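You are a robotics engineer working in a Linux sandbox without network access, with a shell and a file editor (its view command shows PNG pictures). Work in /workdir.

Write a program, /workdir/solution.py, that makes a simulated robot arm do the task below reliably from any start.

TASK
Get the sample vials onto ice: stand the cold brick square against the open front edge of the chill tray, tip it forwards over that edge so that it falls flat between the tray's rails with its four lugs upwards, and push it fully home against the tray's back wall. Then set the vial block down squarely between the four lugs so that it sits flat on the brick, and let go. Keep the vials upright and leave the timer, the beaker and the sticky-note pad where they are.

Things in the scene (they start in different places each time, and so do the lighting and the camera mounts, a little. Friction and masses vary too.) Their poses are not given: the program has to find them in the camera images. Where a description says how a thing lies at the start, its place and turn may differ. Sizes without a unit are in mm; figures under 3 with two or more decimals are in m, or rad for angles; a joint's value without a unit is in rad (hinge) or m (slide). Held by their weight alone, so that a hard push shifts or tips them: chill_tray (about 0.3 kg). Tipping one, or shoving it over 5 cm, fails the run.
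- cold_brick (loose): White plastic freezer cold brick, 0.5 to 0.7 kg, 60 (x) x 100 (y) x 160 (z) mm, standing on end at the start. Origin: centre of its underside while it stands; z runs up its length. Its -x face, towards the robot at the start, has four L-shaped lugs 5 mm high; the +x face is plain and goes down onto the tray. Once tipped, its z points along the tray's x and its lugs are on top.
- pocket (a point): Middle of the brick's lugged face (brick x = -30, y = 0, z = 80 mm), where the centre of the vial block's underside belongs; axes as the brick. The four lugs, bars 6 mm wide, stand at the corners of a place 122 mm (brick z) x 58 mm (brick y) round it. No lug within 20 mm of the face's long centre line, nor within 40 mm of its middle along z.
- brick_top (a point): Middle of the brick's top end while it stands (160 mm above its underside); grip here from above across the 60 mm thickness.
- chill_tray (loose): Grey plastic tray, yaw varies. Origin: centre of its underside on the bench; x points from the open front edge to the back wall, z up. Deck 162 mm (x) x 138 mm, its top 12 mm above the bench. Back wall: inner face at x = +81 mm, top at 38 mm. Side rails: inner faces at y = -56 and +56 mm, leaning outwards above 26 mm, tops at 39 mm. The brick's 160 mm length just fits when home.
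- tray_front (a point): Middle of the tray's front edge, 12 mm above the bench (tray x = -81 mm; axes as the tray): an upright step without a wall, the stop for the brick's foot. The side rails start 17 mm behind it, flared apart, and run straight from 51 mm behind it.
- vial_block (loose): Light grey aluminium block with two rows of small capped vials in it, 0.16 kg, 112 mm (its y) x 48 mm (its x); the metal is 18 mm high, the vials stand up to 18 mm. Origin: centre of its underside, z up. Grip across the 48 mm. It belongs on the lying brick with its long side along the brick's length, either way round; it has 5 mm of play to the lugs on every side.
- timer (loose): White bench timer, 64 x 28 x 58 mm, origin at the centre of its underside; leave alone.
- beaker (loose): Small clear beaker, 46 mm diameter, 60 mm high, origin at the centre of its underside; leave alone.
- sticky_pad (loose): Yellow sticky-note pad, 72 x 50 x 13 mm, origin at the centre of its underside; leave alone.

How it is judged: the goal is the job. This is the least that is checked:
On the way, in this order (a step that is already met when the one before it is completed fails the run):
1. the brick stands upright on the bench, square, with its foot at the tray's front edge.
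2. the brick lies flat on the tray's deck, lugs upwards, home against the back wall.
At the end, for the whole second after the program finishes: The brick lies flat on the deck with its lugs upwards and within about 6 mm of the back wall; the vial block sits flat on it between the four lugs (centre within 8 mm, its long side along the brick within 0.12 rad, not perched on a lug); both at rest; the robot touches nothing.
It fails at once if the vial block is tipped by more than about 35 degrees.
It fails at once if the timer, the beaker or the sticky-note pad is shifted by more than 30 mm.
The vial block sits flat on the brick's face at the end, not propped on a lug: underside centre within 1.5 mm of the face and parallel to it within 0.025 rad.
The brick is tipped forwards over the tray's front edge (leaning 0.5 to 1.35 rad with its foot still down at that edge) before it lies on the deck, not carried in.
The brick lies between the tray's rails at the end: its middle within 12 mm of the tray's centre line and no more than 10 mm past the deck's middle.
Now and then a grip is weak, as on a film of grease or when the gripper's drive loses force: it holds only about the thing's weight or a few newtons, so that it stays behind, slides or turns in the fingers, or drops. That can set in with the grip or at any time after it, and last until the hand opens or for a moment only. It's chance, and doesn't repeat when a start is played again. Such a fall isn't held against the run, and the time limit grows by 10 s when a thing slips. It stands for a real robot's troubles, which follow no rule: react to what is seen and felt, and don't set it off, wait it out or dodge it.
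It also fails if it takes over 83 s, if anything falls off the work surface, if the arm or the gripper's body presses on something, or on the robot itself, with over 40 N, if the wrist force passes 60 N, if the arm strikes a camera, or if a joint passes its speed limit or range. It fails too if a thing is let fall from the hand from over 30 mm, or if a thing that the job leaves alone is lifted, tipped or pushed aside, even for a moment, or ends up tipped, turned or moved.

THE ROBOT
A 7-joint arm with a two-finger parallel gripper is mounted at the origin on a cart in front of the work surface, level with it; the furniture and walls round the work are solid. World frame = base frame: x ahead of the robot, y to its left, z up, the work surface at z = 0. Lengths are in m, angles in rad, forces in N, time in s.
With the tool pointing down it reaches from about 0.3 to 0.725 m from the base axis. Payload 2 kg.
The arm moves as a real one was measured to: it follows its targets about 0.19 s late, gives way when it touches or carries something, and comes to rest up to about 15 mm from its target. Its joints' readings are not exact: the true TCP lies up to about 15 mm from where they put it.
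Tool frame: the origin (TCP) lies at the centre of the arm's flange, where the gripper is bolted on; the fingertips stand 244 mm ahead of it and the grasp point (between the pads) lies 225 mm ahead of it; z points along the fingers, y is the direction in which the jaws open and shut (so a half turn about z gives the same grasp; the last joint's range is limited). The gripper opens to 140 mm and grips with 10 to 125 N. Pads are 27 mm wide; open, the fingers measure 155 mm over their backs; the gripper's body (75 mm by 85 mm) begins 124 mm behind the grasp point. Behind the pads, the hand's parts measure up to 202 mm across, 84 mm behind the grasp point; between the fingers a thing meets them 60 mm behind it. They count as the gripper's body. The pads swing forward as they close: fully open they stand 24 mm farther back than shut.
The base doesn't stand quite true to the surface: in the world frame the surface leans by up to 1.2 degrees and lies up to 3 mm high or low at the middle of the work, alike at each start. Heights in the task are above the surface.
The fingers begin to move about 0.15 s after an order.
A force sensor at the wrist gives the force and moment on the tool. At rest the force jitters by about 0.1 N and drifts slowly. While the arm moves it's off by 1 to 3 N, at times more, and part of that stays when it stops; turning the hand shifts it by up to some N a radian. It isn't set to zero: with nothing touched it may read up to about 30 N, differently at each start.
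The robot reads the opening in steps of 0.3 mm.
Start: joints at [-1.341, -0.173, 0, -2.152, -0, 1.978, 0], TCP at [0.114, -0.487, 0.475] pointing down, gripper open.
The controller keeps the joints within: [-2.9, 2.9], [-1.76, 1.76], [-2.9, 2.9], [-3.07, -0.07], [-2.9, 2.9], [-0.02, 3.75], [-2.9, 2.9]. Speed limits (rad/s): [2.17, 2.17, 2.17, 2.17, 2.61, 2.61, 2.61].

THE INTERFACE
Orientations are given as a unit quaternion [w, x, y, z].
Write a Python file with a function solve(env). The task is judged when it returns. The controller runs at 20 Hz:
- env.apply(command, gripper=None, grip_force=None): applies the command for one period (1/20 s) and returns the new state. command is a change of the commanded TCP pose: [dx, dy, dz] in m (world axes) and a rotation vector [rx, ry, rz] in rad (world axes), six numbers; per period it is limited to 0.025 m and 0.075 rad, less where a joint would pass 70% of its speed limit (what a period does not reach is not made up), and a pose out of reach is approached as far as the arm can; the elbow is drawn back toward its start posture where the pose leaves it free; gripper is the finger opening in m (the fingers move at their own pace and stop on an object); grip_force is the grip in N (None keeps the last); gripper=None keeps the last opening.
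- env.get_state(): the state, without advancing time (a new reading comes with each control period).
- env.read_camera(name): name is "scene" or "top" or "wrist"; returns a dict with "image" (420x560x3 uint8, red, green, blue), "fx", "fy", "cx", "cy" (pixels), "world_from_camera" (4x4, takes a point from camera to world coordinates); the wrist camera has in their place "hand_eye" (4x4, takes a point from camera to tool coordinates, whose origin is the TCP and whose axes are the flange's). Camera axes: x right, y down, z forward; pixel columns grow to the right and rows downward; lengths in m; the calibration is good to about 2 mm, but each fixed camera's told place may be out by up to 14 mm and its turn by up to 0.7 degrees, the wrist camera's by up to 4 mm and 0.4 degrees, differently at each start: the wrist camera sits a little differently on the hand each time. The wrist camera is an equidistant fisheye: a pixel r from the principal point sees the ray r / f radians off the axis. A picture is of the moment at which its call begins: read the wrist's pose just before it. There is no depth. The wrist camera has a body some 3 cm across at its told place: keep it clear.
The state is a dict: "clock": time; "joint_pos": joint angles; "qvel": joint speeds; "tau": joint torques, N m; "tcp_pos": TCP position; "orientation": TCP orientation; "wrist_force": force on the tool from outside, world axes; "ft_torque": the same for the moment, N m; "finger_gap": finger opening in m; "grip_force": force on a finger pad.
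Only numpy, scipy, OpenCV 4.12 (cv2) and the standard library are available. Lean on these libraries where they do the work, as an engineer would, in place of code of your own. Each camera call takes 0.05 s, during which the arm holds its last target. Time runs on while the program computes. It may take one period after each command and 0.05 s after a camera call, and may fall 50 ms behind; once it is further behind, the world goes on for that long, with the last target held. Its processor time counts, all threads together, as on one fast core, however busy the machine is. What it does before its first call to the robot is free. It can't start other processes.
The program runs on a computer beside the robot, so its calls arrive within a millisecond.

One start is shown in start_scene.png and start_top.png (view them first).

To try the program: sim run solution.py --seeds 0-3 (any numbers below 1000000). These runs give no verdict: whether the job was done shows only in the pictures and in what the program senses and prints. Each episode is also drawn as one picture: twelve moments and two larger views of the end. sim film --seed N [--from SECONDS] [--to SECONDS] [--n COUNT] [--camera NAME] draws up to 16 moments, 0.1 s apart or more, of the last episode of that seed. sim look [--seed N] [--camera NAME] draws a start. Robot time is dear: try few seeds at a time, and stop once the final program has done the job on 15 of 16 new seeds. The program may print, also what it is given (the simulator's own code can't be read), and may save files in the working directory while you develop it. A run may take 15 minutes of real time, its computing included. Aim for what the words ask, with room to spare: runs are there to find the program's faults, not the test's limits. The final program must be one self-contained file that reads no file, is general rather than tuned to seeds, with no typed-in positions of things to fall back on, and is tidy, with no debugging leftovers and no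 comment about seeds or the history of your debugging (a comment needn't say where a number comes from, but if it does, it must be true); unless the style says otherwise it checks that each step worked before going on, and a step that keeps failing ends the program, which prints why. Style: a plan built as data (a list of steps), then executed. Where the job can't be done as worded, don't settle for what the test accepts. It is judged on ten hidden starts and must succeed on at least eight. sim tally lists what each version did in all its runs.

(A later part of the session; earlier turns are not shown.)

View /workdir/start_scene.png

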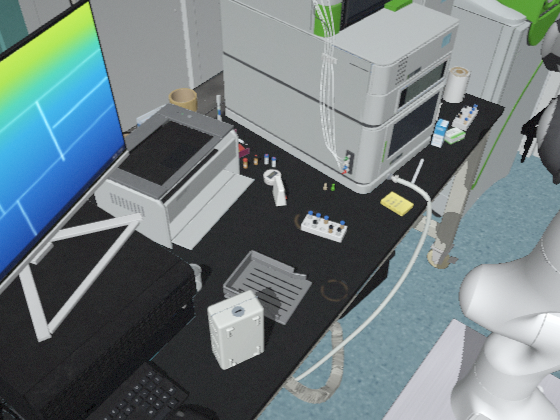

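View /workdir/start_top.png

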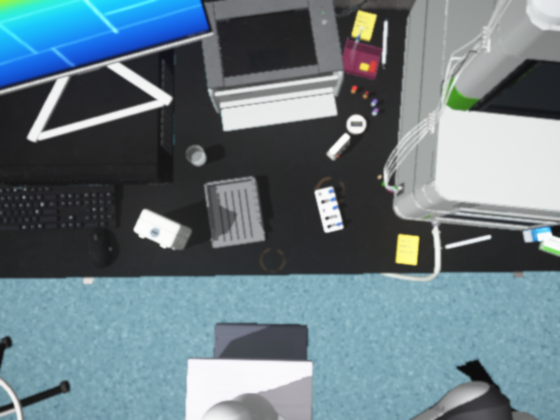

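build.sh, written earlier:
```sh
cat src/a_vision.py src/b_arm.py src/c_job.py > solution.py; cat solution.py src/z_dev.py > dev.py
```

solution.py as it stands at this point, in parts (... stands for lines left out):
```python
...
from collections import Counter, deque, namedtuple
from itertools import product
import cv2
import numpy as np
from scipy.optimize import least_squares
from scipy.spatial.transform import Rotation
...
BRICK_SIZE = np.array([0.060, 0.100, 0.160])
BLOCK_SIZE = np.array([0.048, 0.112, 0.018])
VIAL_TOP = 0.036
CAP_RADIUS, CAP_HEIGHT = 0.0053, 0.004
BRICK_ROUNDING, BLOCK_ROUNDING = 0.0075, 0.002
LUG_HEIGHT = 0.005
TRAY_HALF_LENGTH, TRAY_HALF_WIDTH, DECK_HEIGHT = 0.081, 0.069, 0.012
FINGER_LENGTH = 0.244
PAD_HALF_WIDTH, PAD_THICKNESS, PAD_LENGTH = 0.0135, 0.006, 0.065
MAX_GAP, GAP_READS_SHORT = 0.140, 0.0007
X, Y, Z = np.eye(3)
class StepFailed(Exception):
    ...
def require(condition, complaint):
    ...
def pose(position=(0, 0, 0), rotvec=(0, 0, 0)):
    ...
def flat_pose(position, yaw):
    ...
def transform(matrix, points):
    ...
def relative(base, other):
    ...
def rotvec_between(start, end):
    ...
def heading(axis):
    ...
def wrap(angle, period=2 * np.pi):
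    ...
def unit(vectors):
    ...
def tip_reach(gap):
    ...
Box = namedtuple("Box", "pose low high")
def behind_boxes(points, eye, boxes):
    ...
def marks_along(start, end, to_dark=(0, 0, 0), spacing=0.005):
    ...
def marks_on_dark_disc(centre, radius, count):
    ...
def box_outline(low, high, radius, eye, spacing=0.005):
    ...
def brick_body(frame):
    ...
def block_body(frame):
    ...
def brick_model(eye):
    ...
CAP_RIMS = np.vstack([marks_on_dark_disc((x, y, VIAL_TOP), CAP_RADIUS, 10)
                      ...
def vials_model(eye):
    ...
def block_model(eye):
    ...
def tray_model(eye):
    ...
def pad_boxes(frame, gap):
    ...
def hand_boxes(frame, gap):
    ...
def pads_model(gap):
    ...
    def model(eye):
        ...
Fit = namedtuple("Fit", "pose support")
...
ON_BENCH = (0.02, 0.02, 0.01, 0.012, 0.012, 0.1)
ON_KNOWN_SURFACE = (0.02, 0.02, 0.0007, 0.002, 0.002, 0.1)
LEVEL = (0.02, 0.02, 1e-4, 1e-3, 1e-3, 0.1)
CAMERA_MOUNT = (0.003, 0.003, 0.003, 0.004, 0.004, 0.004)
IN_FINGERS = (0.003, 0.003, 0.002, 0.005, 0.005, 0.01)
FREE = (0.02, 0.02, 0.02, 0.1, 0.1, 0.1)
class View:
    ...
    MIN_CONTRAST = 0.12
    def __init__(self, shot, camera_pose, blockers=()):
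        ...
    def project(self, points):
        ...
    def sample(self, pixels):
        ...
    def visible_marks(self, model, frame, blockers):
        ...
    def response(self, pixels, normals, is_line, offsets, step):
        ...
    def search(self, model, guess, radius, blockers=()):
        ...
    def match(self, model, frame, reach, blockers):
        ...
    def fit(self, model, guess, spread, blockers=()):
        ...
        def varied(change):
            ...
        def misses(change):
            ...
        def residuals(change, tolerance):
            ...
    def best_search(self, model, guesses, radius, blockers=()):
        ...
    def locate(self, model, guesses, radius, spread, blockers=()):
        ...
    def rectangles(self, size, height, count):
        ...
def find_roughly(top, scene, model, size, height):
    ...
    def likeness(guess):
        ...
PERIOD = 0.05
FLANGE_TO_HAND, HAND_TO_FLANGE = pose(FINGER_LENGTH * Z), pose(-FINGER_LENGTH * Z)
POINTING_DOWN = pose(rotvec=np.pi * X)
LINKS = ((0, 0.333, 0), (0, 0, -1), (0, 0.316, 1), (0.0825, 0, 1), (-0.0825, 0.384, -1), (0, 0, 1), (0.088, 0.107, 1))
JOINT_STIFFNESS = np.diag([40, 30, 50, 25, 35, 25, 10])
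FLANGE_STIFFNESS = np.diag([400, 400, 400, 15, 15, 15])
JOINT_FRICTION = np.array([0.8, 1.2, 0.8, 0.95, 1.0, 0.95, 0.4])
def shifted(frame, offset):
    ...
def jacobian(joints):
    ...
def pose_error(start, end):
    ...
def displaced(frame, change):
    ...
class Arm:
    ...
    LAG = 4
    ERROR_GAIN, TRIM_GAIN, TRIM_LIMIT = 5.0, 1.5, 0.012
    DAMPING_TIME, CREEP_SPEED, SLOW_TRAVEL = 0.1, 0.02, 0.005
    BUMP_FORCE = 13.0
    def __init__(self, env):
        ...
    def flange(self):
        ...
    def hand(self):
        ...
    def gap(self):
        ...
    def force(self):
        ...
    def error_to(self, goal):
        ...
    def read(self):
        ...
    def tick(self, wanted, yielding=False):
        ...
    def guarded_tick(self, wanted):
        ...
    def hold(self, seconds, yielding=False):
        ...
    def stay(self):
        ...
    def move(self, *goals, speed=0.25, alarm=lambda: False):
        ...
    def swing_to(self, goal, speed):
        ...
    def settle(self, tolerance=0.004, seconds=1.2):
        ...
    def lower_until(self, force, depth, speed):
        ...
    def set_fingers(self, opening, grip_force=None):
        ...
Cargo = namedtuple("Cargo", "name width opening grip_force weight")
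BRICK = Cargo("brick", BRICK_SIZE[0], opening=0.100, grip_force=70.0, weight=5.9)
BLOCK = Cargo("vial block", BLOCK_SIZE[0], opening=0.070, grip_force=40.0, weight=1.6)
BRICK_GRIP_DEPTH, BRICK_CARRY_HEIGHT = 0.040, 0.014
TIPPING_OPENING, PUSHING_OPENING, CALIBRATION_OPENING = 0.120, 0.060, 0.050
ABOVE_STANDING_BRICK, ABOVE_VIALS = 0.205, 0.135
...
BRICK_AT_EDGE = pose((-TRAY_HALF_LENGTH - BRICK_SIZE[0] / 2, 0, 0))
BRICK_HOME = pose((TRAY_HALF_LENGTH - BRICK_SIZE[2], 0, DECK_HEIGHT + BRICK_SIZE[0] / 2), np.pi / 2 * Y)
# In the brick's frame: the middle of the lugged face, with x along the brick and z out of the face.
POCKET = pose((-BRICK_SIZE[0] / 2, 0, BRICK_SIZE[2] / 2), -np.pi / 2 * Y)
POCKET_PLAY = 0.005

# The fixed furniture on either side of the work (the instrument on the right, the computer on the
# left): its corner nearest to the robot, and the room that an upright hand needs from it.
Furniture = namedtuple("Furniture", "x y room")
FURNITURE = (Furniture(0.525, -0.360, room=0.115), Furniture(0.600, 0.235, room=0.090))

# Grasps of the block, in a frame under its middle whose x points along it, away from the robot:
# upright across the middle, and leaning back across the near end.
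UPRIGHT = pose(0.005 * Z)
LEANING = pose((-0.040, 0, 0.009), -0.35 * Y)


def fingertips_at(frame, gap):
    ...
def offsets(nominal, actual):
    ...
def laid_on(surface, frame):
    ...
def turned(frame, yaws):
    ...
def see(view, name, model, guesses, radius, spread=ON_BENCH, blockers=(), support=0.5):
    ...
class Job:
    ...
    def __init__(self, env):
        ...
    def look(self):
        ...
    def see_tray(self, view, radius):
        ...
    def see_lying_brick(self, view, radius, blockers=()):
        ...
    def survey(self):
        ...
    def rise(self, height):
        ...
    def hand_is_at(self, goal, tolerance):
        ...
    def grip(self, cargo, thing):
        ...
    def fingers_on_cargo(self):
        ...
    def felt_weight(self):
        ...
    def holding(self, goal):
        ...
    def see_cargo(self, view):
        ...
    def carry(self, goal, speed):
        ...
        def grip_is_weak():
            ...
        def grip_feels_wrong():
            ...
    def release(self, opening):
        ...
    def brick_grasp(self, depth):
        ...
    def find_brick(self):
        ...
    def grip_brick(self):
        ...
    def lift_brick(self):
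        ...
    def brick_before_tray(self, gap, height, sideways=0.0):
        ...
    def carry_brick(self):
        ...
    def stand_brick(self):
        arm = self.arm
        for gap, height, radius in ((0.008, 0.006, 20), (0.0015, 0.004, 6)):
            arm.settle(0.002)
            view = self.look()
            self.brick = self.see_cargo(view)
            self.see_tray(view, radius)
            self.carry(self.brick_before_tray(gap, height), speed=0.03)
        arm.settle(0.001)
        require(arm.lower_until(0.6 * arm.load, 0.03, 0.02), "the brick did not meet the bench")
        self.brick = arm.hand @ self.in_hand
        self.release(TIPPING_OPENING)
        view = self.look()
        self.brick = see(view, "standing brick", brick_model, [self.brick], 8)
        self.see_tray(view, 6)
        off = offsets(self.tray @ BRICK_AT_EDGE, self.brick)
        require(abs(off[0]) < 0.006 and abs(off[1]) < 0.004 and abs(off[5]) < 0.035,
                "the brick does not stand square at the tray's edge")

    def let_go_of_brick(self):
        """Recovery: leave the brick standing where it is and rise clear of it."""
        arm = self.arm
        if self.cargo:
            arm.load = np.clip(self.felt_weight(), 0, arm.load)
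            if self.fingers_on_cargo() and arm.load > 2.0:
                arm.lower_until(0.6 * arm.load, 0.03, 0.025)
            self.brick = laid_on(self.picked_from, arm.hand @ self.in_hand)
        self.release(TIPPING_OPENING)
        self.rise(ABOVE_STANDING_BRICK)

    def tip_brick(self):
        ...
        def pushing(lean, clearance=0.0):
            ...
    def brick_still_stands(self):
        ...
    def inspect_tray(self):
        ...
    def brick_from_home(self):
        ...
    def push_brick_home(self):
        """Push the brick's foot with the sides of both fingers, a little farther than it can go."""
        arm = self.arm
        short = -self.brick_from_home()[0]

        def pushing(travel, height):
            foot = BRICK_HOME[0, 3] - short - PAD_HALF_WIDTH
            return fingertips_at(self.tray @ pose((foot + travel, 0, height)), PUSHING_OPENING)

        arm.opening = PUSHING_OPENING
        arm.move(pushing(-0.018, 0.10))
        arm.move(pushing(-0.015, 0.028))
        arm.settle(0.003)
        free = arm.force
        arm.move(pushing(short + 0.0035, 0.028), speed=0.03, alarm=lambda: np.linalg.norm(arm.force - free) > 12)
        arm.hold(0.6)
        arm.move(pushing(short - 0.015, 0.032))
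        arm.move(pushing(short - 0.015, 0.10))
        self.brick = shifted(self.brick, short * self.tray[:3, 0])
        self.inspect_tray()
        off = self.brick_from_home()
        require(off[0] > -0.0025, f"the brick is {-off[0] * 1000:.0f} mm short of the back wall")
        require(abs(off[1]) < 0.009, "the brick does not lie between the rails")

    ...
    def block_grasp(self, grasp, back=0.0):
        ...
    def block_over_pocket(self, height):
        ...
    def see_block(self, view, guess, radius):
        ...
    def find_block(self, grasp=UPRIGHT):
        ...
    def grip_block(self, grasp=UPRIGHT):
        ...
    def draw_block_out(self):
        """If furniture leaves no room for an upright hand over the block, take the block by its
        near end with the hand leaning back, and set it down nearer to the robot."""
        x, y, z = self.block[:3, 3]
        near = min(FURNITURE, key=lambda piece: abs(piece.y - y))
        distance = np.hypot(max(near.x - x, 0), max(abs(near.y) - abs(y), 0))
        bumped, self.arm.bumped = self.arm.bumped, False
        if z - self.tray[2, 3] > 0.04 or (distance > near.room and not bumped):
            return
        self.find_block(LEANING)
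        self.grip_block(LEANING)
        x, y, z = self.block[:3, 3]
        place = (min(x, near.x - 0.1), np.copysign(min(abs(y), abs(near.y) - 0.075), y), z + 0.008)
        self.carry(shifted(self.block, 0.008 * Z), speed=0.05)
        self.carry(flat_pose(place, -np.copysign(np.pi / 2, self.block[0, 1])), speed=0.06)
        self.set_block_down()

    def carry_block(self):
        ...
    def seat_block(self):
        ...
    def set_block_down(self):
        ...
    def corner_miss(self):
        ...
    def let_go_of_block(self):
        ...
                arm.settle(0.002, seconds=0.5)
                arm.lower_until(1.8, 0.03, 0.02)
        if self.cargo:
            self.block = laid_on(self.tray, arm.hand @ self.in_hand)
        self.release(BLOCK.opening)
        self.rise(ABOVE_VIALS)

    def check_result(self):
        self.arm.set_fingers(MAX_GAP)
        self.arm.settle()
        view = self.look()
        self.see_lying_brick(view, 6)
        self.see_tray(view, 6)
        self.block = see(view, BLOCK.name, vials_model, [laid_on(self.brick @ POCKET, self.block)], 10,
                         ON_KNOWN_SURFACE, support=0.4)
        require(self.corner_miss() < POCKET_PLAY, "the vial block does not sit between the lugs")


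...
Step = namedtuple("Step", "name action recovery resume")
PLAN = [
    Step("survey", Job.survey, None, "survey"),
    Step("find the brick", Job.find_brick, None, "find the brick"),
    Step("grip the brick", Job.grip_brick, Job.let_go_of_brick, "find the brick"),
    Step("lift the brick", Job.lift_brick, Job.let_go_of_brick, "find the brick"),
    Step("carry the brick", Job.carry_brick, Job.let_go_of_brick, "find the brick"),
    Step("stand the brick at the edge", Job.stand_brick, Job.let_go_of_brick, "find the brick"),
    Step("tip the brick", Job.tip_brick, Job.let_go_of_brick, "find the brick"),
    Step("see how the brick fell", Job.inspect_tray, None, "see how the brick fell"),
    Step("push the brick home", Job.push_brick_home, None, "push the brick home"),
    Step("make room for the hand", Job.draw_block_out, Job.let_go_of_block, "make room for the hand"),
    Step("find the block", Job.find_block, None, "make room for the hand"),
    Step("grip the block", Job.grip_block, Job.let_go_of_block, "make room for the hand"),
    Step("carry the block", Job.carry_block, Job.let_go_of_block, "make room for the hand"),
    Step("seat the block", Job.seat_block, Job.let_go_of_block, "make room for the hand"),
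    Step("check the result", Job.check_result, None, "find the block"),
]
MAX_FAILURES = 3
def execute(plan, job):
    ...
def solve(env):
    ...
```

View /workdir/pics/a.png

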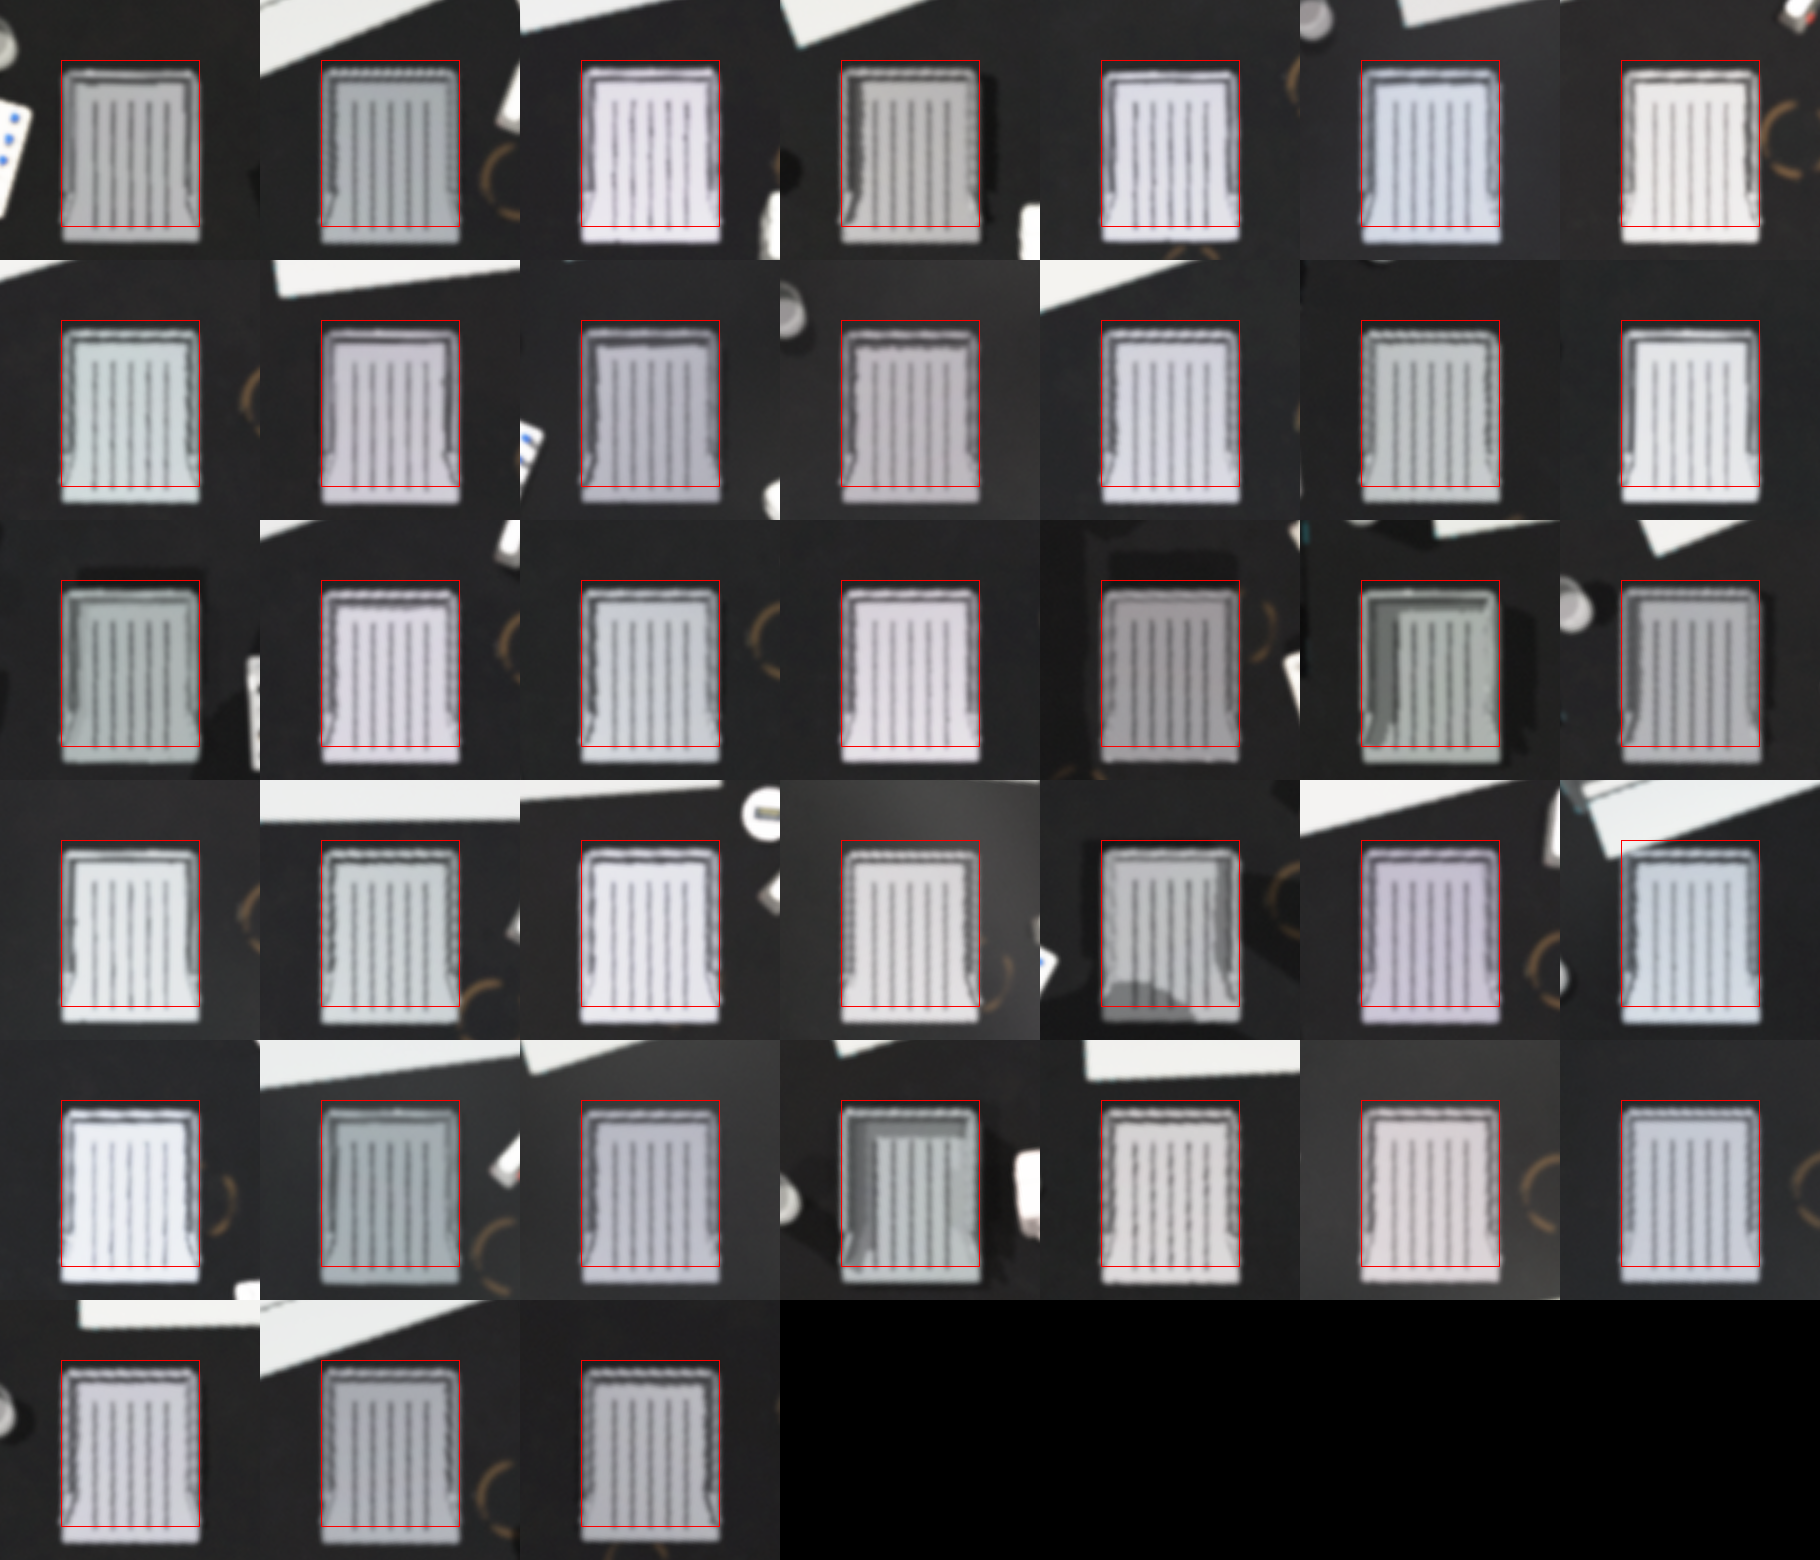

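```bash
cd /workdir; python3 - <<'E'
s=open('src/c_job.py').read()
s=s.replace("np.copysign(min(abs(y), abs(near.y) - 0.075), y), z + 0.008)","np.clip(y, -WORK_HALF_WIDTH, WORK_HALF_WIDTH), z + 0.008)").replace("room=0.090))\n","room=0.090))\nWORK_HALF_WIDTH = 0.285\n").replace("short + 0.0035","short + 0.0025")
s=s.replace('''        self.release(TIPPING_OPENING)
        view = self.look()''','''        self.release(TIPPING_OPENING)
        arm.hold(0.3)
        view = self.look()''')
s=s.replace('''    def check_result(self):
        self.arm.set_fingers''','''    def check_result(self):
        """A block whose corners all lie within the lugs can only be resting on the brick's face."""
        self.arm.set_fingers''').replace('''sit between the lugs")
''','''sit between the lugs")
        require(self.brick_from_home()[0] > -0.004, "the brick has moved away from the back wall")
''',1)
open('src/c_job.py','w').write(s)
E
sh build.sh; awk 'length>120' solution.py; sed -n '/--- moving/,$p' solution.py
```

```bash
cd /workdir; sim run dev.py --seeds 119,123,114,129 | grep -v standing
```

```text
# ---------------------------------------------------------------- moving

PERIOD = 0.05
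FLANGE_TO_HAND, HAND_TO_FLANGE = pose(FINGER_LENGTH * Z), pose(-FINGER_LENGTH * Z)
POINTING_DOWN = pose(rotvec=np.pi * X)
LINKS = ((0, 0.333, 0), (0, 0, -1), (0, 0.316, 1), (0.0825, 0, 1), (-0.0825, 0.384, -1), (0, 0, 1), (0.088, 0.107, 1))
JOINT_STIFFNESS = np.diag([40, 30, 50, 25, 35, 25, 10])
FLANGE_STIFFNESS = np.diag([400, 400, 400, 15, 15, 15])
JOINT_FRICTION = np.array([0.8, 1.2, 0.8, 0.95, 1.0, 0.95, 0.4])


def shifted(frame, offset):
    return pose(offset) @ frame


def jacobian(joints):
    """Flange velocity per joint velocity, from the arm's Denavit-Hartenberg table."""
    frames, frame = [], np.eye(4)
    for (offset, length, twist), angle in zip(LINKS, joints):
        frame = frame @ pose(offset * X, twist * np.pi / 2 * X) @ flat_pose(length * Z, angle)
        frames.append(frame)
    axes, origins = np.array(frames)[:, :3, 2], np.array(frames)[:, :3, 3]
    return np.c_[np.cross(axes, frame[:3, 3] - origins), axes].T


def pose_error(start, end):
    return np.r_[end[:3, 3] - start[:3, 3], rotvec_between(start, end)]


def displaced(frame, change):
    moved = pose(frame[:3, 3] + change[:3], change[3:])
    moved[:3, :3] = moved[:3, :3] @ frame[:3, :3]
    return moved


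class Arm:
    """Moves the hand frame, which has the flange's axes and sits at the tips of the shut fingers.

    The arm is a soft spring with sticky joints. The command is therefore the wanted pose plus
    the stretch that bears the load and overcomes the joints' friction, plus a slow trim.
    """

    LAG = 4
    ERROR_GAIN, TRIM_GAIN, TRIM_LIMIT = 5.0, 1.5, 0.012
    DAMPING_TIME, CREEP_SPEED, SLOW_TRAVEL = 0.1, 0.02, 0.005
    BUMP_FORCE = 13.0

    def __init__(self, env):
        self.env = env
        self.state = env.get_state()
        self.forces = deque([self.state["wrist_force"]], maxlen=4)
        self.commanded = self.flange
        self.wanted = self.hand
        self.history = deque([self.wanted] * self.LAG, maxlen=self.LAG)
        self.trim = np.zeros(6)
        self.load = 0.0
        self.usual_force, self.bumped = self.force, False
        self.opening, self.grip_force = self.gap, None

    @property
    def flange(self):
        turn = Rotation.from_quat(self.state["orientation"], scalar_first=True)
        return pose(self.state["tcp_pos"], turn.as_rotvec())

    @property
    def hand(self):
        return self.flange @ FLANGE_TO_HAND

    @property
    def gap(self):
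        return self.state["finger_gap"]

    @property
    def force(self):
        return np.mean(self.forces, axis=0)

    def error_to(self, goal):
        return pose_error(self.hand, goal)

    def read(self):
        """Catch up with the time that went by while the arm held its target."""
        before, self.state = self.state["clock"], self.env.get_state()
        self.history.extend([self.wanted] * round((self.state["clock"] - before) / PERIOD))

    def tick(self, wanted, yielding=False):
        """One control period. While `yielding`, errors in height are left alone."""
        self.read()
        due, due_next, last, goal = (frame @ HAND_TO_FLANGE
                                     for frame in (self.history[0], self.history[1], self.wanted, wanted))
        self.wanted = wanted
        self.history.append(wanted)

        jac = jacobian(self.state["joint_pos"])
        speed_error = pose_error(due, due_next) / PERIOD - jac @ self.state["qvel"]
        error = pose_error(self.flange, due) + self.DAMPING_TIME * speed_error
        if yielding:
            error[2] = 0.0
        if np.abs(due - goal).max() < self.SLOW_TRAVEL:
            self.trim += self.TRIM_GAIN * PERIOD * np.clip(error, -0.003, 0.003)
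            self.trim = np.clip(self.trim, -self.TRIM_LIMIT, self.TRIM_LIMIT)
        else:
            self.trim *= 1 - PERIOD

        joint_speeds = np.linalg.pinv(jac) @ (pose_error(last, goal) / PERIOD + self.ERROR_GAIN * error)
        torques = JOINT_FRICTION * np.tanh(joint_speeds / self.CREEP_SPEED) + self.load * jac[2]
        stretch = jac @ np.linalg.solve(JOINT_STIFFNESS + jac.T @ FLANGE_STIFFNESS @ jac, torques)
        shift, turn = np.split(pose_error(self.commanded, displaced(goal, stretch + self.trim)), 2)
        shift /= max(1, np.linalg.norm(shift) / 0.0245)
        turn /= max(1, np.linalg.norm(turn) / 0.074)
        self.state = self.env.apply(np.r_[shift, turn], self.opening, self.grip_force)
        self.commanded = displaced(self.commanded, np.r_[shift, turn])
        self.forces.append(self.state["wrist_force"])
        self.usual_force = self.usual_force + 0.5 * PERIOD * (self.force - self.usual_force)

    def guarded_tick(self, wanted):
        self.tick(wanted)
        if np.linalg.norm(self.force - self.usual_force) > self.BUMP_FORCE:
            self.bumped = True
            self.stay()
            self.hold(0.4)
            raise StepFailed("the hand ran into something")

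    def hold(self, seconds, yielding=False):
        for _ in range(round(seconds / PERIOD)):
            self.tick(self.wanted, yielding)

    def stay(self):
        """Stop moving or pressing: take the present pose as the wanted one."""
        self.wanted = self.hand
        self.history.extend([self.wanted] * self.LAG)

    def move(self, *goals, speed=0.25, alarm=lambda: False):
        """Go through the goals' places in one smooth run, turning evenly to the last one's
        orientation. Returns False if `alarm` stopped the run."""
        start = self.wanted
        corners = np.array([frame[:3, 3] for frame in (start, *goals)])
        stations = np.r_[0, np.cumsum(np.linalg.norm(np.diff(corners, axis=0), axis=1) + 1e-9)]
        # The yaw is not wrapped: the hand's x never swings past straight back, where the last joint ends.
        yaw = heading(goals[-1][:3, 0]) - heading(start[:3, 0])
        tilt = rotvec_between(pose(rotvec=yaw * Z) @ start, goals[-1])
        seconds = max(stations[-1] / speed, abs(yaw) / 0.85, 3.6 * np.sqrt(stations[-1]), 0.6)
        for share in (1 - np.cos(np.linspace(0, np.pi, round(seconds / PERIOD) + 1)[1:])) / 2:
            wanted = pose(rotvec=share * tilt) @ pose(rotvec=share * yaw * Z) @ start
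            wanted[:3, 3] = [np.interp(share * stations[-1], stations, column) for column in corners.T]
            self.guarded_tick(wanted)
            if alarm():
                self.stay()
                return False
        return True

    def swing_to(self, goal, speed):
        """Reach the goal by turning about the base first and only then stretching out."""
        here, there = self.wanted[:3, 3], goal[:3, 3]
        radius = min(np.linalg.norm(here[:2]), np.linalg.norm(there[:2]))
        arc = [pose((radius * np.cos(bearing), radius * np.sin(bearing), height))
               for bearing, height in np.linspace((heading(here), here[2]), (heading(there), there[2]), 12)[1:-1]]
        self.move(*arc, goal, speed=speed)

    def settle(self, tolerance=0.004, seconds=1.2):
        """Wait until the hand has stayed where it is wanted for a moment, or the time is up."""
        misses = deque([np.inf] * 4, maxlen=4)
        for _ in range(round(seconds / PERIOD)):
            self.guarded_tick(self.wanted)
            error = self.error_to(self.wanted)
            misses.append(max(np.linalg.norm(error[:3]), 0.12 * abs(error[5])))
            if max(misses) < tolerance:
                break

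    def lower_until(self, force, depth, speed):
        """Go down until the hand is pushed up by `force`; returns whether that happened."""
        free = self.force[2]
        for _ in range(round(depth / speed / PERIOD)):
            self.tick(shifted(self.wanted, -speed * PERIOD * Z), yielding=True)
            lagging = -self.error_to(self.history[0])[2]
            if self.force[2] - free > force and lagging > 0.002:
                self.load = 0.0
                self.stay()
                return True
        self.stay()
        return False

    def set_fingers(self, opening, grip_force=None):
        """Move the fingers and wait until they have stopped."""
        self.opening, self.grip_force = opening, grip_force
        gaps = deque(maxlen=3)
        self.hold(0.2, yielding=True)
        for _ in range(30):
            self.tick(self.wanted, yielding=True)
            gaps.append(self.gap)
            if len(gaps) == gaps.maxlen and np.ptp(gaps) < 0.0005:
                break


# ---------------------------------------------------------------- the job

Cargo = namedtuple("Cargo", "name width opening grip_force weight")

BRICK = Cargo("brick", BRICK_SIZE[0], opening=0.100, grip_force=70.0, weight=5.9)
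BLOCK = Cargo("vial block", BLOCK_SIZE[0], opening=0.070, grip_force=40.0, weight=1.6)
BRICK_GRIP_DEPTH, BRICK_CARRY_HEIGHT = 0.040, 0.014
TIPPING_OPENING, PUSHING_OPENING, CALIBRATION_OPENING = 0.120, 0.060, 0.050
ABOVE_STANDING_BRICK, ABOVE_VIALS = 0.205, 0.135

# In the tray's frame: the brick standing against the front edge, and lying home.
BRICK_AT_EDGE = pose((-TRAY_HALF_LENGTH - BRICK_SIZE[0] / 2, 0, 0))
BRICK_HOME = pose((TRAY_HALF_LENGTH - BRICK_SIZE[2], 0, DECK_HEIGHT + BRICK_SIZE[0] / 2), np.pi / 2 * Y)
# In the brick's frame: the middle of the lugged face, with x along the brick and z out of the face.
POCKET = pose((-BRICK_SIZE[0] / 2, 0, BRICK_SIZE[2] / 2), -np.pi / 2 * Y)
POCKET_PLAY = 0.005

# The fixed furniture on either side of the work (the instrument on the right, the computer on the
# left): its corner nearest to the robot, and the room that an upright hand needs from it.
Furniture = namedtuple("Furniture", "x y room")
FURNITURE = (Furniture(0.525, -0.360, room=0.115), Furniture(0.600, 0.235, room=0.090))
WORK_HALF_WIDTH = 0.285

# Grasps of the block, in a frame under its middle whose x points along it, away from the robot:
# upright across the middle, and leaning back across the near end.
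UPRIGHT = pose(0.005 * Z)
LEANING = pose((-0.040, 0, 0.009), -0.35 * Y)


def fingertips_at(frame, gap):
    """The hand pose that puts the tips of the fingers, `gap` apart, at the frame's origin,
    pointing down its z with the jaws along its y."""
    return frame @ POINTING_DOWN @ pose((FINGER_LENGTH - tip_reach(gap)) * Z)


def offsets(nominal, actual):
    """The shift (3) and turn (3) from one pose to another, in the axes of the first."""
    return pose_error(np.eye(4), relative(nominal, actual))


def laid_on(surface, frame):
    """The frame put down flat on the surface's xy plane."""
    local = relative(surface, frame)
    return surface @ flat_pose((*local[:2, 3], 0), heading(local[:3, 0]))


def turned(frame, yaws):
    return [frame @ flat_pose((0, 0, 0), yaw) for yaw in yaws]


def see(view, name, model, guesses, radius, spread=ON_BENCH, blockers=(), support=0.5):
    fit = view.locate(model, guesses, radius, spread, blockers)
    require(fit.support > support, f"the {name} is not seen where it should be")
    return fit.pose


class Job:
    """The steps of the task, and the latest poses of the tray, the brick and the block."""

    def __init__(self, env):
        self.env, self.arm = env, Arm(env)
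        self.hand_eye = None
        self.tray = self.brick = self.block = None
        self.hand_on_brick_yaw = None
        self.rough_brick = None
        self.cargo = self.in_hand = self.picked_from = None
        self.empty_hand_force = None

    # ---- looking

    def look(self):
        self.arm.read()
        flange = self.arm.flange
        return View(self.env.read_camera("wrist"), flange @ self.hand_eye, hand_boxes(flange, self.arm.gap))

    def see_tray(self, view, radius):
        self.tray = see(view, "tray", tray_model, [self.tray], radius, blockers=[brick_body(self.brick)])

    def see_lying_brick(self, view, radius, blockers=()):
        """Fit the brick as lying flat on the deck; one that lies otherwise does not fit."""
        face = laid_on(self.tray @ BRICK_HOME @ POCKET, self.brick @ POCKET)
        self.brick = see(view, "lying brick", brick_model, [face @ np.linalg.inv(POCKET)], radius,
                         ON_KNOWN_SURFACE, blockers)

    def survey(self):
        """Find the things in the fixed pictures, and the wrist camera's true place from the pads."""
        top, scene = (View(shot, shot["world_from_camera"]) for shot in map(self.env.read_camera, ("top", "scene")))
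        found = {"tray": find_roughly(top, scene, tray_model, (0.166, 0.136), 0.02),
                 BRICK.name: find_roughly(top, scene, brick_model, BRICK_SIZE[:2], BRICK_SIZE[2]),
                 BLOCK.name: find_roughly(top, scene, block_model, BLOCK_SIZE[:2], BLOCK_SIZE[2])}
        for name, fit in found.items():
            require(fit.support > 0.25, f"the {name} is not found in the fixed cameras' pictures")
        self.tray, self.brick, self.block = (fit.pose for fit in found.values())
        self.rough_brick = self.brick
        self.hand_on_brick_yaw = np.copysign(np.pi / 2, relative(self.tray, self.brick)[1, 3])

        self.arm.set_fingers(CALIBRATION_OPENING)
        shot = self.env.read_camera("wrist")
        pads = View(shot, shot["hand_eye"]).locate(pads_model(self.arm.gap), [np.eye(4)], 10, CAMERA_MOUNT)
        self.hand_eye = relative(pads.pose, shot["hand_eye"]) if pads.support > 0.4 else shot["hand_eye"]

    # ---- gripping and carrying

    def rise(self, height):
        wanted = self.arm.wanted
        self.arm.move(shifted(wanted, max(self.tray[2, 3] + height - wanted[2, 3], 0) * Z))

    def hand_is_at(self, goal, tolerance):
        error = self.arm.error_to(goal)
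        return np.linalg.norm(error[:3]) < tolerance and np.linalg.norm(error[3:]) < 8 * tolerance

    def grip(self, cargo, thing):
        arm = self.arm
        self.cargo, self.picked_from, self.empty_hand_force = cargo, thing, arm.force
        self.in_hand = relative(arm.hand, thing)
        arm.set_fingers(0.0, cargo.grip_force)
        require(self.fingers_on_cargo(), f"the fingers closed to {arm.gap * 1000:.0f} mm on the {cargo.name}")
        arm.load = cargo.weight

    def fingers_on_cargo(self):
        """Whether the gap matches the cargo's width, allowing for the give of the pads."""
        return self.cargo is not None and -0.005 < self.arm.gap - self.cargo.width < 0.001

    def felt_weight(self):
        return (self.empty_hand_force - self.arm.force)[2]

    def holding(self, goal):
        """The hand pose that brings the cargo to `goal`."""
        return goal @ np.linalg.inv(self.in_hand)

    def see_cargo(self, view):
        """The cargo's pose, which must still be about the same in the fingers."""
        name = self.cargo.name
        require(self.fingers_on_cargo(), f"the {name} has left the fingers")
        expected = self.arm.hand @ self.in_hand
        model = brick_model if self.cargo is BRICK else vials_model
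        seen = see(view, f"carried {name}", model, [expected], 4, FREE, support=0.35)
        moved = offsets(expected, seen)
        require(np.linalg.norm(moved[:3]) < 0.006 and np.linalg.norm(moved[3:]) < 0.08,
< truncated lines 333-355 >
...rip keeps feeling wrong")

    def release(self, opening):
        self.cargo, self.arm.load = None, 0.0
        self.arm.set_fingers(opening)

    # ---- the brick

    def brick_grasp(self, depth):
        """Hand pose with the fingertips `depth` below the brick's top and the camera on the tray's side."""
        return fingertips_at(self.brick @ flat_pose((BRICK_SIZE[2] - depth) * Z, self.hand_on_brick_yaw), BRICK.width)

    def find_brick(self):
        """Look at the brick from above and a little to one side, so that its lean shows too."""
        self.arm.opening = BRICK.opening
        self.arm.swing_to(self.brick_grasp(BRICK_SIZE[2] - ABOVE_STANDING_BRICK) @ pose(-0.025 * X), speed=0.26)
        self.arm.settle()
        guesses = turned(self.brick, np.linspace(-0.3, 0.3, 7))
        self.brick = see(self.look(), "standing brick", brick_model, guesses, 50, support=0.6)
        if self.rough_brick is not None:
            # The top camera's error is nearly the same for everything on the bench.
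            shift = (self.brick - self.rough_brick)[:3, 3]
            self.tray, self.block, self.rough_brick = shifted(self.tray, shift), shifted(self.block, shift), None

    def grip_brick(self):
        for _ in range(3):
            self.arm.move(self.brick_grasp(BRICK_GRIP_DEPTH), speed=0.1)
            self.arm.settle(0.0015)
            self.brick = see(self.look(), "standing brick", brick_model, [self.brick], 6)
            if self.hand_is_at(self.brick_grasp(BRICK_GRIP_DEPTH), 0.0025):
                break
        require(self.hand_is_at(self.brick_grasp(BRICK_GRIP_DEPTH), 0.005), "the hand does not get to the brick")
        self.grip(BRICK, self.brick)

    def lift_brick(self):
        self.arm.move(self.holding(shifted(self.brick, BRICK_CARRY_HEIGHT * Z)))
        self.arm.settle(0.003)
        self.arm.hold(0.2)
        require(self.felt_weight() > 3.0, "the brick did not come up with the hand")
        self.arm.load = self.felt_weight()
        self.brick = self.see_cargo(self.look())

    def brick_before_tray(self, gap, height, sideways=0.0):
        return self.tray @ pose((-gap, sideways, height)) @ BRICK_AT_EDGE

    def carry_brick(self):
        """Bring the brick, just above the bench and round the tray's corner, in front of the tray."""
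        gap, clear = 0.016, TRAY_HALF_WIDTH + BRICK_SIZE[1] / 2 + 0.02
        ahead, sideways = offsets(self.tray @ BRICK_AT_EDGE, self.brick)[:2]
        if ahead > -gap + 0.005:
            aside = np.copysign(clear, sideways) if ahead > 0.01 else sideways
            self.carry(self.brick_before_tray(gap, BRICK_CARRY_HEIGHT, aside), speed=0.08)
        self.carry(self.brick_before_tray(gap, BRICK_CARRY_HEIGHT), speed=0.08)

    def stand_brick(self):
        arm = self.arm
        for gap, height, radius in ((0.008, 0.006, 20), (0.0015, 0.004, 6)):
            arm.settle(0.002)
            view = self.look()
            self.brick = self.see_cargo(view)
            self.see_tray(view, radius)
            self.carry(self.brick_before_tray(gap, height), speed=0.03)
        arm.settle(0.001)
        require(arm.lower_until(0.6 * arm.load, 0.03, 0.02), "the brick did not meet the bench")
        self.brick = arm.hand @ self.in_hand
        self.release(TIPPING_OPENING)
        arm.hold(0.3)
        view = self.look()
        self.brick = see(view, "standing brick", brick_model, [self.brick], 8)
        self.see_tray(view, 6)
        off = offsets(self.tray @ BRICK_AT_EDGE, self.brick)
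        require(abs(off[0]) < 0.006 and abs(off[1]) < 0.004 and abs(off[5]) < 0.035,
                "the brick does not stand square at the tray's edge")

    def let_go_of_brick(self):
        """Recovery: leave the brick standing where it is and rise clear of it."""
        arm = self.arm
        if self.cargo:
            arm.load = np.clip(self.felt_weight(), 0, arm.load)
            if self.fingers_on_cargo() and arm.load > 2.0:
                arm.lower_until(0.6 * arm.load, 0.03, 0.025)
            self.brick = laid_on(self.picked_from, arm.hand @ self.in_hand)
        self.release(TIPPING_OPENING)
        self.rise(ABOVE_STANDING_BRICK)

    def tip_brick(self):
        """Push high on the lugged face with the inside of one open finger, along the arc of that
        spot about the foot's front edge, until the brick is past its balance and falls."""
        thickness, _, length = BRICK_SIZE
        spot = np.array([-thickness, 0, length - 0.014])
        foot_edge = self.brick @ pose(thickness / 2 * X)

        def pushing(lean, clearance=0.0):
            place = transform(pose(rotvec=lean * Y), spot) + (TIPPING_OPENING / 2 - clearance) * X
            return fingertips_at(foot_edge @ flat_pose(place, self.hand_on_brick_yaw), TIPPING_OPENING)

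        self.arm.move(pushing(0, clearance=0.006))
        self.arm.move(*map(pushing, np.linspace(0, 0.6, 7)), speed=0.045)
        self.arm.hold(0.6)
        require(not self.brick_still_stands(), "the brick is still standing")
        self.brick = self.tray @ pose(-0.02 * X) @ BRICK_HOME

    def brick_still_stands(self):
        return self.look().search(brick_model, self.brick, 6).support > 0.75

    def inspect_tray(self):
        """Look down on the tray and the brick that lies in it, with the jaws across the tray."""
        self.arm.opening = MAX_GAP
        self.arm.move(fingertips_at(self.tray @ pose((0.0, 0, ABOVE_VIALS)), MAX_GAP))
        self.arm.settle()
        view = self.look()
        self.see_lying_brick(view, 26)
        self.see_tray(view, 26)
        self.see_lying_brick(view, 2)

    def brick_from_home(self):
        return offsets(self.tray @ BRICK_HOME @ POCKET, self.brick @ POCKET)

    def push_brick_home(self):
        """Push the brick's foot with the sides of both fingers, a little farther than it can go."""
        arm = self.arm
        short = -self.brick_from_home()[0]

        def pushing(travel, height):
            foot = BRICK_HOME[0, 3] - short - PAD_HALF_WIDTH
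            return fingertips_at(self.tray @ pose((foot + travel, 0, height)), PUSHING_OPENING)

        arm.opening = PUSHING_OPENING
        arm.move(pushing(-0.018, 0.10))
        arm.move(pushing(-0.015, 0.028))
        arm.settle(0.003)
        free = arm.force
        arm.move(pushing(short + 0.0025, 0.028), speed=0.03, alarm=lambda: np.linalg.norm(arm.force - free) > 12)
        arm.hold(0.6)
        arm.move(pushing(short - 0.015, 0.032))
        arm.move(pushing(short - 0.015, 0.10))
        self.brick = shifted(self.brick, short * self.tray[:3, 0])
        self.inspect_tray()
        off = self.brick_from_home()
        require(off[0] > -0.0025, f"the brick is {-off[0] * 1000:.0f} mm short of the back wall")
        require(abs(off[1]) < 0.009, "the brick does not lie between the rails")

    # ---- the vial block

    def block_grasp(self, grasp, back=0.0):
        """Hand pose for a grasp, drawn `back` along the fingers; the camera is on the robot's side."""
        turn = np.copysign(np.pi / 2, self.block[0, 1])
        return fingertips_at(self.block @ pose(rotvec=turn * Z) @ grasp @ pose(back * Z), BLOCK.width)

    def block_over_pocket(self, height):
        pocket = self.brick @ POCKET
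        return pocket @ flat_pose(height * Z, -np.copysign(np.pi / 2, self.block[:3, 1] @ pocket[:3, 0]))

    def see_block(self, view, guess, radius):
        """On the white brick the block's light outline does not show, only its vials."""
        on_brick = (np.abs(offsets(self.brick @ POCKET, guess)[:2]) < BRICK_SIZE[[2, 1]] / 2).all()
        self.block = see(view, BLOCK.name, vials_model if on_brick else block_model, [guess], radius, support=0.4)

    def find_block(self, grasp=UPRIGHT):
        """Look for the block round its last known place, both on the bench and on the brick."""
        self.arm.opening = BLOCK.opening
        self.arm.move(self.block_grasp(grasp, ABOVE_VIALS + self.tray[2, 3] - self.block[2, 3]))
        self.arm.settle()
        rests = [laid_on(surface, self.block) for surface in (self.tray, self.brick @ POCKET)]
        guesses = [guess for rest in rests for guess in turned(rest, np.linspace(-0.6, 0.6, 13))]
        view = self.look()
        self.see_block(view, view.best_search(vials_model, guesses, 50).pose, 4)

    def grip_block(self, grasp=UPRIGHT):
        for back in (0.035, 0.0, 0.0):
            self.arm.move(self.block_grasp(grasp, back), speed=0.1)
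            self.arm.settle(0.0015)
            self.see_block(self.look(), self.block, 8)
            if self.hand_is_at(self.block_grasp(grasp), 0.0025):
                break
        require(self.hand_is_at(self.block_grasp(grasp), 0.005), "the hand does not get to the vial block")
        self.grip(BLOCK, self.block)

    def draw_block_out(self):
        """If furniture leaves no room for an upright hand over the block, take the block by its
        near end with the hand leaning back, and set it down nearer to the robot."""
        x, y, z = self.block[:3, 3]
        near = min(FURNITURE, key=lambda piece: abs(piece.y - y))
        distance = np.hypot(max(near.x - x, 0), max(abs(near.y) - abs(y), 0))
        bumped, self.arm.bumped = self.arm.bumped, False
        if z - self.tray[2, 3] > 0.04 or (distance > near.room and not bumped):
            return
        self.find_block(LEANING)
        self.grip_block(LEANING)
        x, y, z = self.block[:3, 3]
        place = (min(x, near.x - 0.1), np.clip(y, -WORK_HALF_WIDTH, WORK_HALF_WIDTH), z + 0.008)
        self.carry(shifted(self.block, 0.008 * Z), speed=0.05)
        self.carry(flat_pose(place, -np.copysign(np.pi / 2, self.block[0, 1])), speed=0.06)
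        self.set_block_down()

    def carry_block(self):
        over = self.block_over_pocket(LUG_HEIGHT + 0.015)
        for height in (0.012, max((over - self.block)[2, 3], 0.015)):
            self.carry(shifted(self.picked_from, height * Z), speed=0.1)
            self.arm.settle()
            self.see_cargo(self.look())
        self.carry(over, speed=0.13)

    def seat_block(self):
        arm = self.arm
        for _ in range(4):
            arm.settle(0.001)
            view = self.look()
            self.block = self.see_cargo(view)
            self.see_lying_brick(view, 8, [block_body(self.block)])
            goal = self.block_over_pocket(LUG_HEIGHT + 0.003)
            if self.corner_miss() < 0.0015 and abs((goal - self.block)[2, 3]) < 0.004:
                break
            self.carry(goal, speed=0.03)
        self.set_block_down()

    def set_block_down(self):
        require(self.arm.lower_until(1.8, 0.025, 0.012), "the vial block did not come to rest on anything")
        self.block = self.arm.hand @ self.in_hand
        self.release(BLOCK.opening)
        self.rise(ABOVE_VIALS)

    def corner_miss(self):
        """How far, along or across the brick, the block's worst corner is from its place."""
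        corners = np.array(list(product((-0.5, 0.5), (-0.5, 0.5), [0]))) * BLOCK_SIZE
        return np.abs(transform(relative(self.block_over_pocket(0), self.block), corners) - corners)[:, :2].max()

    def let_go_of_block(self):
        """Recovery: set the block down in the pocket or where it came from, whichever is nearer,
        unless it has dropped already; then rise clear of it."""
        arm = self.arm
        if self.fingers_on_cargo():
            here = arm.hand @ self.in_hand
            rest = min(self.picked_from, self.block_over_pocket(0),
                       key=lambda place: np.linalg.norm((place - here)[:2, 3]))
            height = max((here - rest)[2, 3], 0)
            route = [self.holding(shifted(rest, above * Z)) for above in (height, min(height, 0.015))]
            if arm.move(*route, speed=0.15, alarm=lambda: not self.fingers_on_cargo()):
                arm.settle(0.002, seconds=0.5)
                arm.lower_until(1.8, 0.03, 0.02)
        if self.cargo:
            self.block = laid_on(self.tray, arm.hand @ self.in_hand)
        self.release(BLOCK.opening)
        self.rise(ABOVE_VIALS)

    def check_result(self):
        """A block whose corners all lie within the lugs can only be resting on the brick's face."""
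        self.arm.set_fingers(MAX_GAP)
        self.arm.settle()
        view = self.look()
        self.see_lying_brick(view, 6)
        self.see_tray(view, 6)
        self.block = see(view, BLOCK.name, vials_model, [laid_on(self.brick @ POCKET, self.block)], 10,
                         ON_KNOWN_SURFACE, support=0.4)
        require(self.corner_miss() < POCKET_PLAY, "the vial block does not sit between the lugs")
        require(self.brick_from_home()[0] > -0.004, "the brick has moved away from the back wall")


# When a step fails its recovery runs, and the plan goes on from the step named by `resume`.
Step = namedtuple("Step", "name action recovery resume")

PLAN = [
    Step("survey", Job.survey, None, "survey"),
    Step("find the brick", Job.find_brick, None, "find the brick"),
    Step("grip the brick", Job.grip_brick, Job.let_go_of_brick, "find the brick"),
    Step("lift the brick", Job.lift_brick, Job.let_go_of_brick, "find the brick"),
    Step("carry the brick", Job.carry_brick, Job.let_go_of_brick, "find the brick"),
    Step("stand the brick at the edge", Job.stand_brick, Job.let_go_of_brick, "find the brick"),
    Step("tip the brick", Job.tip_brick, Job.let_go_of_brick, "find the brick"),
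    Step("see how the brick fell", Job.inspect_tray, None, "see how the brick fell"),
    Step("push the brick home", Job.push_brick_home, None, "push the brick home"),
    Step("make room for the hand", Job.draw_block_out, Job.let_go_of_block, "make room for the hand"),
    Step("find the block", Job.find_block, None, "make room for the hand"),
    Step("grip the block", Job.grip_block, Job.let_go_of_block, "make room for the hand"),
    Step("carry the block", Job.carry_block, Job.let_go_of_block, "make room for the hand"),
    Step("seat the block", Job.seat_block, Job.let_go_of_block, "make room for the hand"),
    Step("check the result", Job.check_result, None, "find the block"),
]
MAX_FAILURES = 3


def execute(plan, job):
    names, failures, index = [step.name for step in plan], Counter(), 0
    while index < len(plan):
        step = plan[index]
        try:
            step.action(job)
            index += 1
        except StepFailed as complaint:
            print(f"{job.arm.state['clock']:.1f} s: '{step.name}' failed: {complaint}")
            failures[step.name] += 1
            if step.recovery:
                step.recovery(job)
            require(failures[step.name] < MAX_FAILURES, f"'{step.name}' keeps failing: {complaint}")
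            index = names.index(step.resume)


def solve(env):
    try:
        execute(PLAN, Job(env))
        print("Done: the vial block sits between the lugs of the brick in the tray.")
    except StepFailed as complaint:
        print(f"Giving up: {complaint}")
```

```text
seed 119: ran (41.19 s, 0.69 s of it while the program computed)
  peaks (forces smoothed over 0.04 s; joint_speed as a share of its limit): {'wrist_N': 8.43, 'joint_speed': 0.49}
  printed:
    Done: the vial block sits between the lugs of the brick in the tray.
    data/run_218164862.pkl
     12.9   edge off [-2.4  0.6  0.5 -0.   2.9 -1.9]
     18.6   home off [-28.5   1.4  -0.1   0.   -0.1  -2. ]
     26.3   home off [-0.6  1.  -0.5 -0.1  0.3 -5.3]
     39.0   pocket off [0.1 1.  1.4 1.7 1.  1. ]
     39.8   pocket off [ 0.2  1.2  0.3  0.2 -0.1 -3.4]
seed 123: ran (43.85 s, 0.75 s of it while the program computed)
  peaks (forces smoothed over 0.04 s; joint_speed as a share of its limit): {'wrist_N': 7.56, 'joint_speed': 0.49}
  printed:
    Done: the vial block sits between the lugs of the brick in the tray.
    data/run_218165928.pkl
     14.1   edge off [-0.2 -0.1 -1.8  4.2 -9.6  2.9]
     19.8   home off [-25.    0.1  -0.7  -0.1   0.5  -0.4]
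     27.3   home off [-0.2  0.2 -0.6  0.   0.3 -2.5]
     41.6   pocket off [ 0.2 -0.7  0.6 -1.  -1.8 -0.5]
     42.4   pocket off [-0.1 -0.8  0.2 -0.1  0.1 -3.2]
seed 114: ran (56.65 s, 1.05 s of it while the program computed)
  peaks (forces smoothed over 0.04 s; joint_speed as a share of its limit): {'wrist_N': 8.21, 'joint_speed': 0.48}
  printed:
    Done: the vial block sits between the lugs of the brick in the tray.
    data/run_218182977.pkl
     18.2   edge off [-2.7  0.9  1.1 -3.3 10.7 -1.4]
     23.9   home off [-30.6   1.3  -0.3   0.    0.2   1. ]
     31.7   home off [ 0.5  0.6 -0.5  0.   0.1  0.5]
     54.4   pocket off [-0.8 -1.   1.1 -1.   1.9 -2.4]
     55.2   pocket off [-1.  -0.7  0.3 -0.1  0.1 -4.3]
seed 129: ran (42.89 s, 0.64 s of it while the program computed)
  peaks (forces smoothed over 0.04 s; joint_speed as a share of its limit): {'wrist_N': 8.06, 'joint_speed': 0.5}
  printed:
    Done: the vial block sits between the lugs of the brick in the tray.
    data/run_218156044.pkl
     14.5   edge off [-1.  -2.2 -2.3  8.3 -5.  -6.9]
     20.2   home off [-26.1  -2.4  -0.4   0.1   0.2   2.4]
     27.7   home off [-0.1 -3.9 -0.4  0.   0.2  0. ]
     40.7   pocket off [ 0.6  1.8  1.2  2.7 -0.9 -0.3]
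     41.5   pocket off [ 0.4  1.8  0.4  0.1 -0.1 -0.5]
seed 114 drawn, picture: /workdir/pics/film_63_114.png
seed 119 drawn, picture: /workdir/pics/film_63_119.png
seed 123 drawn, picture: /workdir/pics/film_63_123.png
seed 129 drawn, picture: /workdir/pics/film_63_129.png
4 run
```

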